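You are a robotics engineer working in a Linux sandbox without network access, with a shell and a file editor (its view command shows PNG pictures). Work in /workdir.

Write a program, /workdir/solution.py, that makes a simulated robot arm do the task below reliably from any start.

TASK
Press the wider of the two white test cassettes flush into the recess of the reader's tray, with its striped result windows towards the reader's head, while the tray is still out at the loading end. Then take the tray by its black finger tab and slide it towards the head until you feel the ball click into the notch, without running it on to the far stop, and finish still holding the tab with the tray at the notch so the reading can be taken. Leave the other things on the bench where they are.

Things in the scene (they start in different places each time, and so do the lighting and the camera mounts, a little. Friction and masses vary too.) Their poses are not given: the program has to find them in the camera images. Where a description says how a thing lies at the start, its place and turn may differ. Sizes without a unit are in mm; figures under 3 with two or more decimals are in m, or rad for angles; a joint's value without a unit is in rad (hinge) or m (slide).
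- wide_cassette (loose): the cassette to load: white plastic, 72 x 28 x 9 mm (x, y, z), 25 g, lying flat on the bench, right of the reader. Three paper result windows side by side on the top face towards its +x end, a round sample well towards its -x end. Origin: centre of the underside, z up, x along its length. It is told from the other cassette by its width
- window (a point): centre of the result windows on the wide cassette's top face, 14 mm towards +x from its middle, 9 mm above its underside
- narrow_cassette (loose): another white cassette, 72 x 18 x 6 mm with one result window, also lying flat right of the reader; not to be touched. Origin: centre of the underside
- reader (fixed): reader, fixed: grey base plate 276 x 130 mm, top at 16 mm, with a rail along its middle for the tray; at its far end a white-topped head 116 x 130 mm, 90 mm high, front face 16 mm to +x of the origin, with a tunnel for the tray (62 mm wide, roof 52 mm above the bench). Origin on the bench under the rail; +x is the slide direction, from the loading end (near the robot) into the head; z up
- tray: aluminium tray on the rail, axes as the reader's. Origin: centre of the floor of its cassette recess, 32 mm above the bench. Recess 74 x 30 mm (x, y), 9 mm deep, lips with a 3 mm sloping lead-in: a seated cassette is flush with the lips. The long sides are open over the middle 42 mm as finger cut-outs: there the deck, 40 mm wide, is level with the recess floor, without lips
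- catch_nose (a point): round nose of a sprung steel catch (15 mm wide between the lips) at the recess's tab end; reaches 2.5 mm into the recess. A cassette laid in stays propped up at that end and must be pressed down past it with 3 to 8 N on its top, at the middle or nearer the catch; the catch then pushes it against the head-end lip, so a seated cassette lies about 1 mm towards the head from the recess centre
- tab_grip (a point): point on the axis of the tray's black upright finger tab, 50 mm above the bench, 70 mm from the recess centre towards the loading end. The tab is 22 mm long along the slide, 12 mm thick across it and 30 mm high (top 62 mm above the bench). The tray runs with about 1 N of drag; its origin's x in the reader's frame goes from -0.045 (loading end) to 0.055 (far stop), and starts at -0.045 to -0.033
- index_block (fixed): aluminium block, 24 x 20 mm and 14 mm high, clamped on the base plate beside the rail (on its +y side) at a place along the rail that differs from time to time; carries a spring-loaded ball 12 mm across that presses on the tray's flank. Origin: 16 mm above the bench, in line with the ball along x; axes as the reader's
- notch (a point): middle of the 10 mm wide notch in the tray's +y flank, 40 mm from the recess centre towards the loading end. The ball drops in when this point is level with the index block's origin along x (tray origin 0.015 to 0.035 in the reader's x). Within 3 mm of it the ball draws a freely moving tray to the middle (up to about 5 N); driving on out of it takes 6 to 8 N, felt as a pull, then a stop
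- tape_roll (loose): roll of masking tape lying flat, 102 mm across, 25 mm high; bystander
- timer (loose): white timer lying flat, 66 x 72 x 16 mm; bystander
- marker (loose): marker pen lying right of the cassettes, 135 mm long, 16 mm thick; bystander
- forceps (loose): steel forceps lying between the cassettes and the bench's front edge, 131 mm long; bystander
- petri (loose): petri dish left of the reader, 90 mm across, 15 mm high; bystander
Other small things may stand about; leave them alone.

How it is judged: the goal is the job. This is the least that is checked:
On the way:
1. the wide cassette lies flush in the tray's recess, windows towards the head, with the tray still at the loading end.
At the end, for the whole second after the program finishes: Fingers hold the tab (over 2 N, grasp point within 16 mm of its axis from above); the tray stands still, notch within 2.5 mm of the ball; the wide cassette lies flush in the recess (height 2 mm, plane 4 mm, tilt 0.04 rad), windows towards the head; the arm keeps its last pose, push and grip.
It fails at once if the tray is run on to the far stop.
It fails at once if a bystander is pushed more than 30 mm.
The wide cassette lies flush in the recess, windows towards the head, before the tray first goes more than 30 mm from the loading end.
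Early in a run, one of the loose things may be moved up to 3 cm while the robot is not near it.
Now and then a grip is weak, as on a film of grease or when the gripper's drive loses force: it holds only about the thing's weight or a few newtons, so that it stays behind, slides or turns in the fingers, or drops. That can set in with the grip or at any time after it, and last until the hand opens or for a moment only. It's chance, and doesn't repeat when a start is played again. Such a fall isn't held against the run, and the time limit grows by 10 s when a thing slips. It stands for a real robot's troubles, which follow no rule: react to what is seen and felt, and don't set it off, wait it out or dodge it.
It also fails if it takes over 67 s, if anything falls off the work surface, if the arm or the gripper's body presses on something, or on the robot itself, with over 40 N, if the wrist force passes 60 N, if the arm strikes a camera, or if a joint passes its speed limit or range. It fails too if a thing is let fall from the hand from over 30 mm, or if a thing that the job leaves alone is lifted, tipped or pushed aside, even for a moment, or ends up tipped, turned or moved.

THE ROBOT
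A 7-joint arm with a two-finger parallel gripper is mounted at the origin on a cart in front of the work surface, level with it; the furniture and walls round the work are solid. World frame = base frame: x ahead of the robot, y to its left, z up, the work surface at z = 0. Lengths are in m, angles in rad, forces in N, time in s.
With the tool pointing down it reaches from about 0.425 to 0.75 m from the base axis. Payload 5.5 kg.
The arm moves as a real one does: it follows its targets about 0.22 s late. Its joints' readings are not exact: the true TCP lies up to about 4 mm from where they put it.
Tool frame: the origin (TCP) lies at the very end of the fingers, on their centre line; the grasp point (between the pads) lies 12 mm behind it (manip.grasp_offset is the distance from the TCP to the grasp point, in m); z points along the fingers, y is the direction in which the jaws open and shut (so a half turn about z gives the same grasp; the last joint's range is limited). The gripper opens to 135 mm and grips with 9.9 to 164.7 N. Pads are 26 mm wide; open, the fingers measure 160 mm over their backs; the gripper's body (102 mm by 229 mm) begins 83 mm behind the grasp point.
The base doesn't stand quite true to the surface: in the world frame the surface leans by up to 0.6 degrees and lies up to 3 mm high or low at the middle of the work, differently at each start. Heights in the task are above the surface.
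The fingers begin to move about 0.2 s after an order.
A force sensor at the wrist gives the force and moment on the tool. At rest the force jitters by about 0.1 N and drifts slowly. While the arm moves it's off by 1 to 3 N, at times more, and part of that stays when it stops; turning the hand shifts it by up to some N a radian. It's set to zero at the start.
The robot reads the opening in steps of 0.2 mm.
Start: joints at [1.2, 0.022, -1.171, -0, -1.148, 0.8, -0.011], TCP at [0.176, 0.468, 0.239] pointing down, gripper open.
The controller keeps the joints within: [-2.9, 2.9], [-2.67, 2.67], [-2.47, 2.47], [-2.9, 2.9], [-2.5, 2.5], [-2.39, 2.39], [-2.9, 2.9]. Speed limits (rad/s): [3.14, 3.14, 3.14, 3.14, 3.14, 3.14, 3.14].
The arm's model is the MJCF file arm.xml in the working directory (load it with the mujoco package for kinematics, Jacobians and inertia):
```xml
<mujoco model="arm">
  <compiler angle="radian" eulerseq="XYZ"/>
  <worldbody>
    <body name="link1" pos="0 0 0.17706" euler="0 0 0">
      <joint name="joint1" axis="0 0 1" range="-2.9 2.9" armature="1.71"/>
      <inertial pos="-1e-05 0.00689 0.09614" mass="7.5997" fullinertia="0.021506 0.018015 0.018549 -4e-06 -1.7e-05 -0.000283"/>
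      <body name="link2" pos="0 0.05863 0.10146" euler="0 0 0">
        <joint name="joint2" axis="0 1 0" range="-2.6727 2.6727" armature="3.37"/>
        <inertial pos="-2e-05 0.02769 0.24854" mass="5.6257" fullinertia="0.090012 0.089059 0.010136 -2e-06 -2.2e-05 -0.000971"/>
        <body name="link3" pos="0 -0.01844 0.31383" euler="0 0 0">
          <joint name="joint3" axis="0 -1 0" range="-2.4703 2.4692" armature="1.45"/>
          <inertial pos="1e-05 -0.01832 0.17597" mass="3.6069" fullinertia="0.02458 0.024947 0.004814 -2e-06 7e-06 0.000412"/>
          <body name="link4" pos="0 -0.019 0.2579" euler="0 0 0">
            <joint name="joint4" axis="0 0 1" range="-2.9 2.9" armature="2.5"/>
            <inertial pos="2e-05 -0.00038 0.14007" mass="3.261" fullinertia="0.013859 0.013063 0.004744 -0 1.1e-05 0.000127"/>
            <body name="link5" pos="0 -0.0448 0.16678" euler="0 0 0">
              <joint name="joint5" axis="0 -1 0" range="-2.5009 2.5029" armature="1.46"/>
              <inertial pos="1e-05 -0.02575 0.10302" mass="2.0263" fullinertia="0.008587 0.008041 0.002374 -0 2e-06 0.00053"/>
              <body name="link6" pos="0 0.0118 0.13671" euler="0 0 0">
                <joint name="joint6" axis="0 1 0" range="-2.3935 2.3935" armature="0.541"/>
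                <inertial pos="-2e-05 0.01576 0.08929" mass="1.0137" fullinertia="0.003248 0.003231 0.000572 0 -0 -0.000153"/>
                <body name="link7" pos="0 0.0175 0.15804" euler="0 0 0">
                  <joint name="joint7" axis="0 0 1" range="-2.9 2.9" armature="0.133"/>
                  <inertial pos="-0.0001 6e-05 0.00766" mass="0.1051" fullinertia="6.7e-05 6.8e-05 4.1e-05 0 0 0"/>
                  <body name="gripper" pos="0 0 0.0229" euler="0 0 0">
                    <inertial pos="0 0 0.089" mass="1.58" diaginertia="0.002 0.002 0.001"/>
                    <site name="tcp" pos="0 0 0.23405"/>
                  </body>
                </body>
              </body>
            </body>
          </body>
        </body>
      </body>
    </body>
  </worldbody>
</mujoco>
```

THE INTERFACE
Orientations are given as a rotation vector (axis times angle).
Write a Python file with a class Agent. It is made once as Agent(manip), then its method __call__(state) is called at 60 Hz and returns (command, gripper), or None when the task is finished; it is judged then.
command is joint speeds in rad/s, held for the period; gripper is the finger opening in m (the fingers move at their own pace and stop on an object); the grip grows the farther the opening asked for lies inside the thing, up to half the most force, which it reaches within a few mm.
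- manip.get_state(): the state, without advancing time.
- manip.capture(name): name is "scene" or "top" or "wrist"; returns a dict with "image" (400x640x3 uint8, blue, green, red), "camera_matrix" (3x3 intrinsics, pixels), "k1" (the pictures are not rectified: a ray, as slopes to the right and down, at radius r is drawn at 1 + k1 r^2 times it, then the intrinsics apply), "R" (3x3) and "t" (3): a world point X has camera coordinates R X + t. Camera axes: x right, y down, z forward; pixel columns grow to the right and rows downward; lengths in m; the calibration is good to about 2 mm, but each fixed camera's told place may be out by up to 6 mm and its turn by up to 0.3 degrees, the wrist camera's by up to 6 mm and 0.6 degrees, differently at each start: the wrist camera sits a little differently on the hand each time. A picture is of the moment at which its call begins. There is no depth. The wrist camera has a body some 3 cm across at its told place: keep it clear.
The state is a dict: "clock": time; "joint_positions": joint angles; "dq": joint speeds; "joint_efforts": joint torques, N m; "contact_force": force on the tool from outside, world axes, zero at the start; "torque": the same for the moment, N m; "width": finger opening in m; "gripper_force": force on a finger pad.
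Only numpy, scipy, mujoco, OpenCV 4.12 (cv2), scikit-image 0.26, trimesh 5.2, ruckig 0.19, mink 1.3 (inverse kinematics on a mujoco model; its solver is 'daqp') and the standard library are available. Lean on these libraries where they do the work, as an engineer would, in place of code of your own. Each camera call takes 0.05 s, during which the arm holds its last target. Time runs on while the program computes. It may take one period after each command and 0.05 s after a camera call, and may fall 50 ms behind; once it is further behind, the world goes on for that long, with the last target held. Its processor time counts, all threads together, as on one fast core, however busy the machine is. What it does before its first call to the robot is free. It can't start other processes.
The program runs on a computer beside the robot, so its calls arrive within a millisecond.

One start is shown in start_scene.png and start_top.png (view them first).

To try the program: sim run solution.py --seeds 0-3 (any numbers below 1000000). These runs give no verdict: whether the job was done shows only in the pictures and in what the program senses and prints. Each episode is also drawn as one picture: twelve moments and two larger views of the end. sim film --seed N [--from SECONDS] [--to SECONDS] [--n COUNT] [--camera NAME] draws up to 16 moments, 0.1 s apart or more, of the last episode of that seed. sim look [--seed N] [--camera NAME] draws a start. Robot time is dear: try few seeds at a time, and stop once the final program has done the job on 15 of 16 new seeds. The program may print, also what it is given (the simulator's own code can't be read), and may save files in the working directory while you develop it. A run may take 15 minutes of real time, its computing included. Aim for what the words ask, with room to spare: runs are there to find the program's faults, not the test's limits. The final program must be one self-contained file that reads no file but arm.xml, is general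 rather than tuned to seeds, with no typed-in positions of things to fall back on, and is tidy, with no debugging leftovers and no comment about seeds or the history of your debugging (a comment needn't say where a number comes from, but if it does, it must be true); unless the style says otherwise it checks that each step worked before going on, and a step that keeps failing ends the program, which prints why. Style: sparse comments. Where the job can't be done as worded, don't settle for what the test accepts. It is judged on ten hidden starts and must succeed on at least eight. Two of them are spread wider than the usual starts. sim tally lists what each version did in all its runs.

View /workdir/start_scene.png

View /workdir/start_top.png

```bash
cd /workdir; ls -la; cat arm.xml | head -5; sim --help; sim run --help; sim look --help; sim film --help; nproc
```

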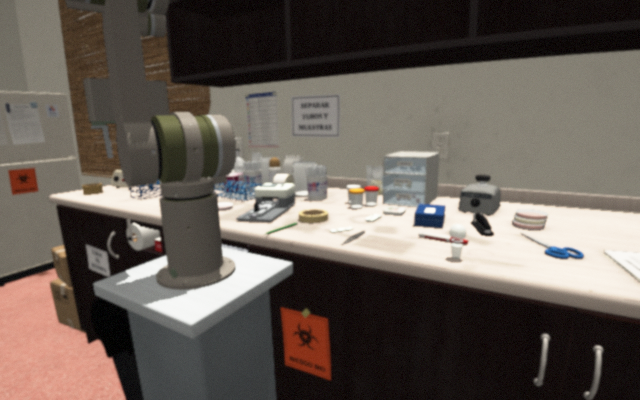

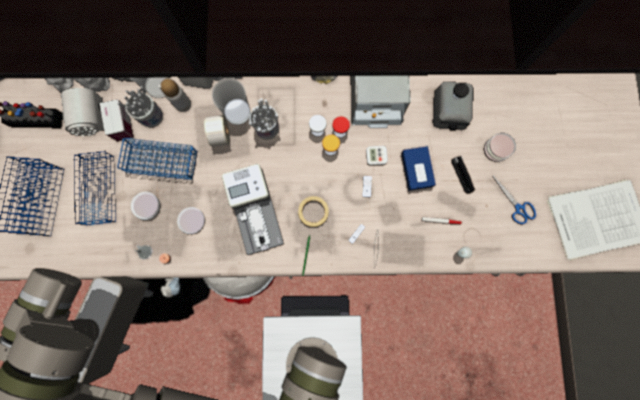

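```text
total 808
drwxr-xr-x  3 agent agent   4096 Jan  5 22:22 .
drwxr-xr-x 23 root  root    4096 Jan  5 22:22 ..
-rw-r--r--  1 agent agent   2418 Jan  1  1970 arm.xml
drwxr-xr-x  2 agent agent   4096 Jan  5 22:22 pics
-rw-r--r--  1 agent agent 399874 Jan  1  1970 start_scene.png
-rw-r--r--  1 agent agent 406176 Jan  1  1970 start_top.png
<mujoco model="arm">
  <compiler angle="radian" eulerseq="XYZ"/>
  <worldbody>
    <body name="link1" pos="0 0 0.17706" euler="0 0 0">
      <joint name="joint1" axis="0 0 1" range="-2.9 2.9" armature="1.71"/>
usage: sim [-h] {run,look,film,tally} ...

positional arguments:
  {run,look,film,tally}

options:
  -h, --help            show this help message and exit
usage: sim run [-h] [--seeds SEEDS] [--film] program

positional arguments:
  program

options:
  -h, --help     show this help message and exit
  --seeds SEEDS
  --film
usage: sim look [-h] [--seed SEED] [--camera CAMERA]

options:
  -h, --help       show this help message and exit
  --seed SEED
  --camera CAMERA
usage: sim film [-h] [--seed SEED] [--from START] [--to STOP] [--n N]
                [--camera CAMERA]

options:
  -h, --help       show this help message and exit
  --seed SEED
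  --from START
  --to STOP
  --n N
  --camera CAMERA
4
```

```bash
cd /workdir; for s in 0 1 2; do sim look --seed $s --camera top; done; sim look --seed 0 --camera wrist; ls pics; sim tally; python -c "import sys;print(sys.version)"; pip list 2>/dev/null | head -60
```

```text
picture: /workdir/pics/look_1.png
picture: /workdir/pics/look_2.png
picture: /workdir/pics/look_3.png
picture: /workdir/pics/look_4.png
look_1.png
look_2.png
look_3.png
look_4.png
no runs yet
3.13.15 (main, Aug  5 2026, 12:25:43) [GCC 15.3.0]
```

View /workdir/pics/look_1.png

View /workdir/pics/look_2.png

View /workdir/pics/look_3.png

View /workdir/pics/look_4.png

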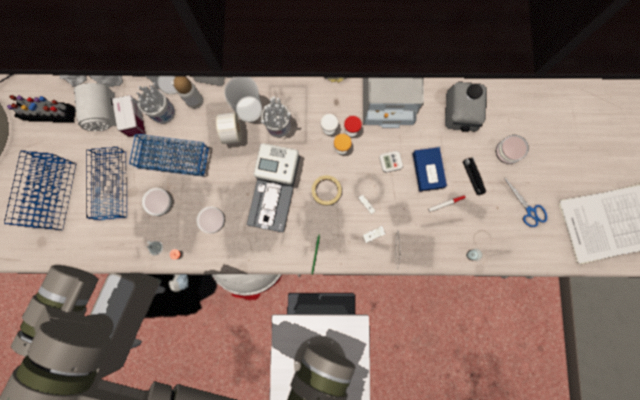

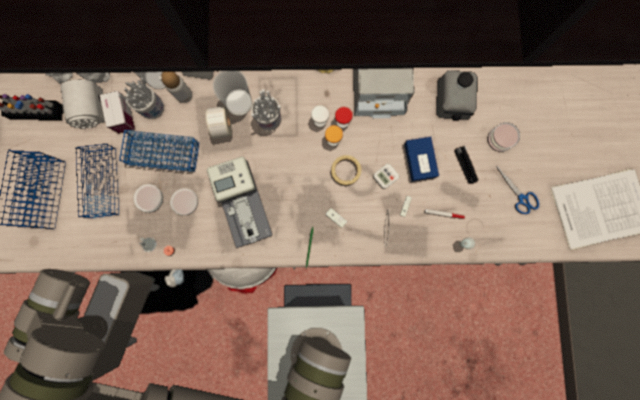

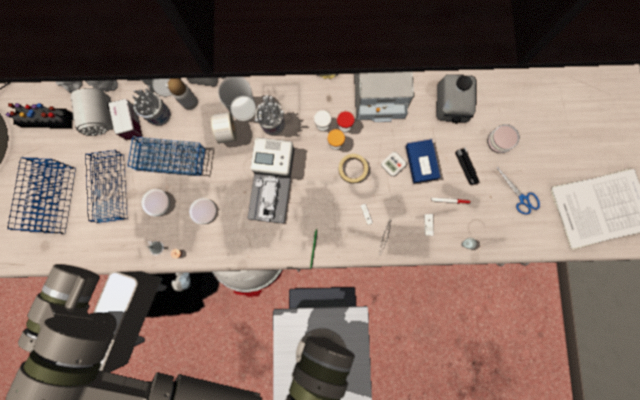

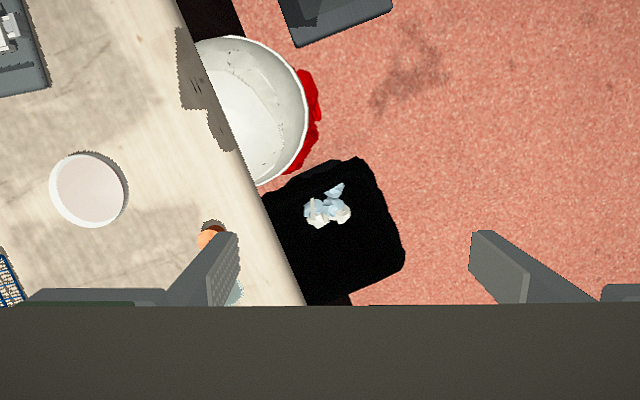

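```bash
cd /workdir; mkdir -p dev data; cat > dev/p0.py <<'E'
import numpy as np, mujoco, pickle, time
np.set_printoptions(precision=4,suppress=True,linewidth=150)
class Agent:
    def __init__(s,m):
        s.m=m
        print([a for a in dir(m) if not a.startswith('_')], m.grasp_offset)
    def __call__(s,st):
        print(st)
        M=mujoco.MjModel.from_xml_path('arm.xml');d=mujoco.MjData(M)
        d.qpos[:]=st['joint_positions'];mujoco.mj_kinematics(M,d)
        p=d.site_xpos[0];R=d.site_xmat[0].reshape(3,3);print(p,R)
        for n in ('scene','top','wrist'):
            c=s.m.capture(n)
            print(n,c['camera_matrix'],c['k1'],c['R'],-c['R'].T@c['t'],list(c))
        print('cam in tool',R.T@(-c['R'].T@c['t']-p),R.T@c['R'].T)
        return None
E
sim run dev/p0.py --seeds 0-1
```

```text
seed 0: ran (1.45 s)
  peaks (forces smoothed over 0.04 s; joint_speed as a share of its limit): {'wrist_N': 0.04, 'joint_speed': 0.0}
  printed:
    ['PlanningError', 'capture', 'get_state', 'grasp_offset'] 0.0115
    {'clock': 0.0, 'joint_positions': array([ 1.1996,  0.023 , -1.1716,  0.0001, -1.1481,  0.8002, -0.0114]), 'dq': array([-0.0018, -0.001 , -0.0018, -0.    ,  0.0006,  0.0024,  0.0003]), 'joint_efforts': array([ -0.083 , -40.711 ,  39.6978,  -2.2636,   5.6091,   0.04  ,   0.0145]), 'contact_force': array([0., 0., 0.]), 'torque': array([-0.0036, -0.0023, -0.0054]), 'gripper_force': 0.0, 'width': 0.135207}
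    [0.1759 0.4677 0.238 ] [[-0.3521 -0.936  -0.0005]
     [-0.936   0.3521 -0.0012]
     [ 0.0013  0.0001 -1.    ]]
    scene [[342.0049   0.     320.0631]
     [  0.     342.0049 198.8816]
     [  0.       0.       1.    ]] -0.04443295474389176 [[ 0.5053 -0.8622 -0.0366]
     [-0.2058 -0.0791 -0.9754]
     [ 0.838   0.5004 -0.2174]] [-0.4857 -0.6314  0.3191] ['image', 'camera_matrix', 'k1', 'R', 't']
    top [[398.8252   0.     323.2041]
     [  0.     398.8252 199.9457]
     [  0.       0.       1.    ]] 0.008250383973321774 [[ 0.0026 -1.     -0.0033]
     [-0.9868 -0.002  -0.162 ]
     [ 0.162   0.0037 -0.9868]] [ 0.3138 -0.0128  1.3615] ['image', 'camera_matrix', 'k1', 'R', 't']
    wrist [[353.659    0.     319.0974]
     [  0.     353.659  196.5208]
     [  0.       0.       1.    ]] -0.019761765256381927 [[-0.9358  0.3525 -0.0008]
     [ 0.3404  0.9041  0.2582]
     [ 0.0917  0.2413 -0.9661]] [0.1659 0.3868 0.4329] ['image', 'camera_matrix', 'k1', 'R', 't']
    cam in tool [ 0.0795 -0.0191 -0.1948] [[-0.0005 -0.9658 -0.2594]
     [ 1.     -0.0003 -0.001 ]
     [ 0.0009 -0.2594  0.9658]]
seed 1: ran (1.45 s)
  peaks (forces smoothed over 0.04 s; joint_speed as a share of its limit): {'wrist_N': 0.03, 'joint_speed': 0.0}
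  printed:
    ['PlanningError', 'capture', 'get_state', 'grasp_offset'] 0.0115
    {'clock': 0.0, 'joint_positions': array([ 1.1996,  0.023 , -1.1716,  0.0001, -1.1481,  0.8002, -0.0114]), 'dq': array([-0.0015, -0.0001,  0.002 ,  0.0013,  0.0011,  0.0015,  0.0007]), 'joint_efforts': array([ -0.3513, -52.486 ,  39.665 ,  -2.3067,   5.7356,   0.0003,   0.0144]), 'contact_force': array([0., 0., 0.]), 'torque': array([ 0.0053, -0.0121,  0.0036]), 'gripper_force': 0.0, 'width': 0.135207}
    [0.1759 0.4677 0.238 ] [[-0.3521 -0.936  -0.0005]
     [-0.936   0.3521 -0.0012]
     [ 0.0013  0.0001 -1.    ]]
    scene [[342.0049   0.     320.0631]
     [  0.     342.0049 198.8816]
     [  0.       0.       1.    ]] -0.04443295474389176 [[ 0.511  -0.8595 -0.0081]
     [-0.2014 -0.1106 -0.9732]
     [ 0.8356  0.499  -0.2296]] [-0.4669 -0.611   0.3307] ['image', 'camera_matrix', 'k1', 'R', 't']
    top [[398.8252   0.     323.2041]
     [  0.     398.8252 199.9457]
     [  0.       0.       1.    ]] 0.008250383973321774 [[-0.0191 -0.9998  0.0048]
     [-0.9914  0.0183 -0.1298]
     [ 0.1297 -0.0072 -0.9915]] [ 0.3246 -0.0151  1.3557] ['image', 'camera_matrix', 'k1', 'R', 't']
    wrist [[353.659    0.     319.0974]
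     [  0.     353.659  196.5208]
     [  0.       0.       1.    ]] -0.019761765256381927 [[-0.9358  0.3525 -0.0008]
     [ 0.3404  0.9042  0.2582]
     [ 0.0917  0.2413 -0.9661]] [0.1659 0.3868 0.4329] ['image', 'camera_matrix', 'k1', 'R', 't']
    cam in tool [ 0.0795 -0.0191 -0.1948] [[-0.0005 -0.9658 -0.2594]
     [ 1.     -0.0003 -0.001 ]
     [ 0.0009 -0.2594  0.9658]]
2 run
```

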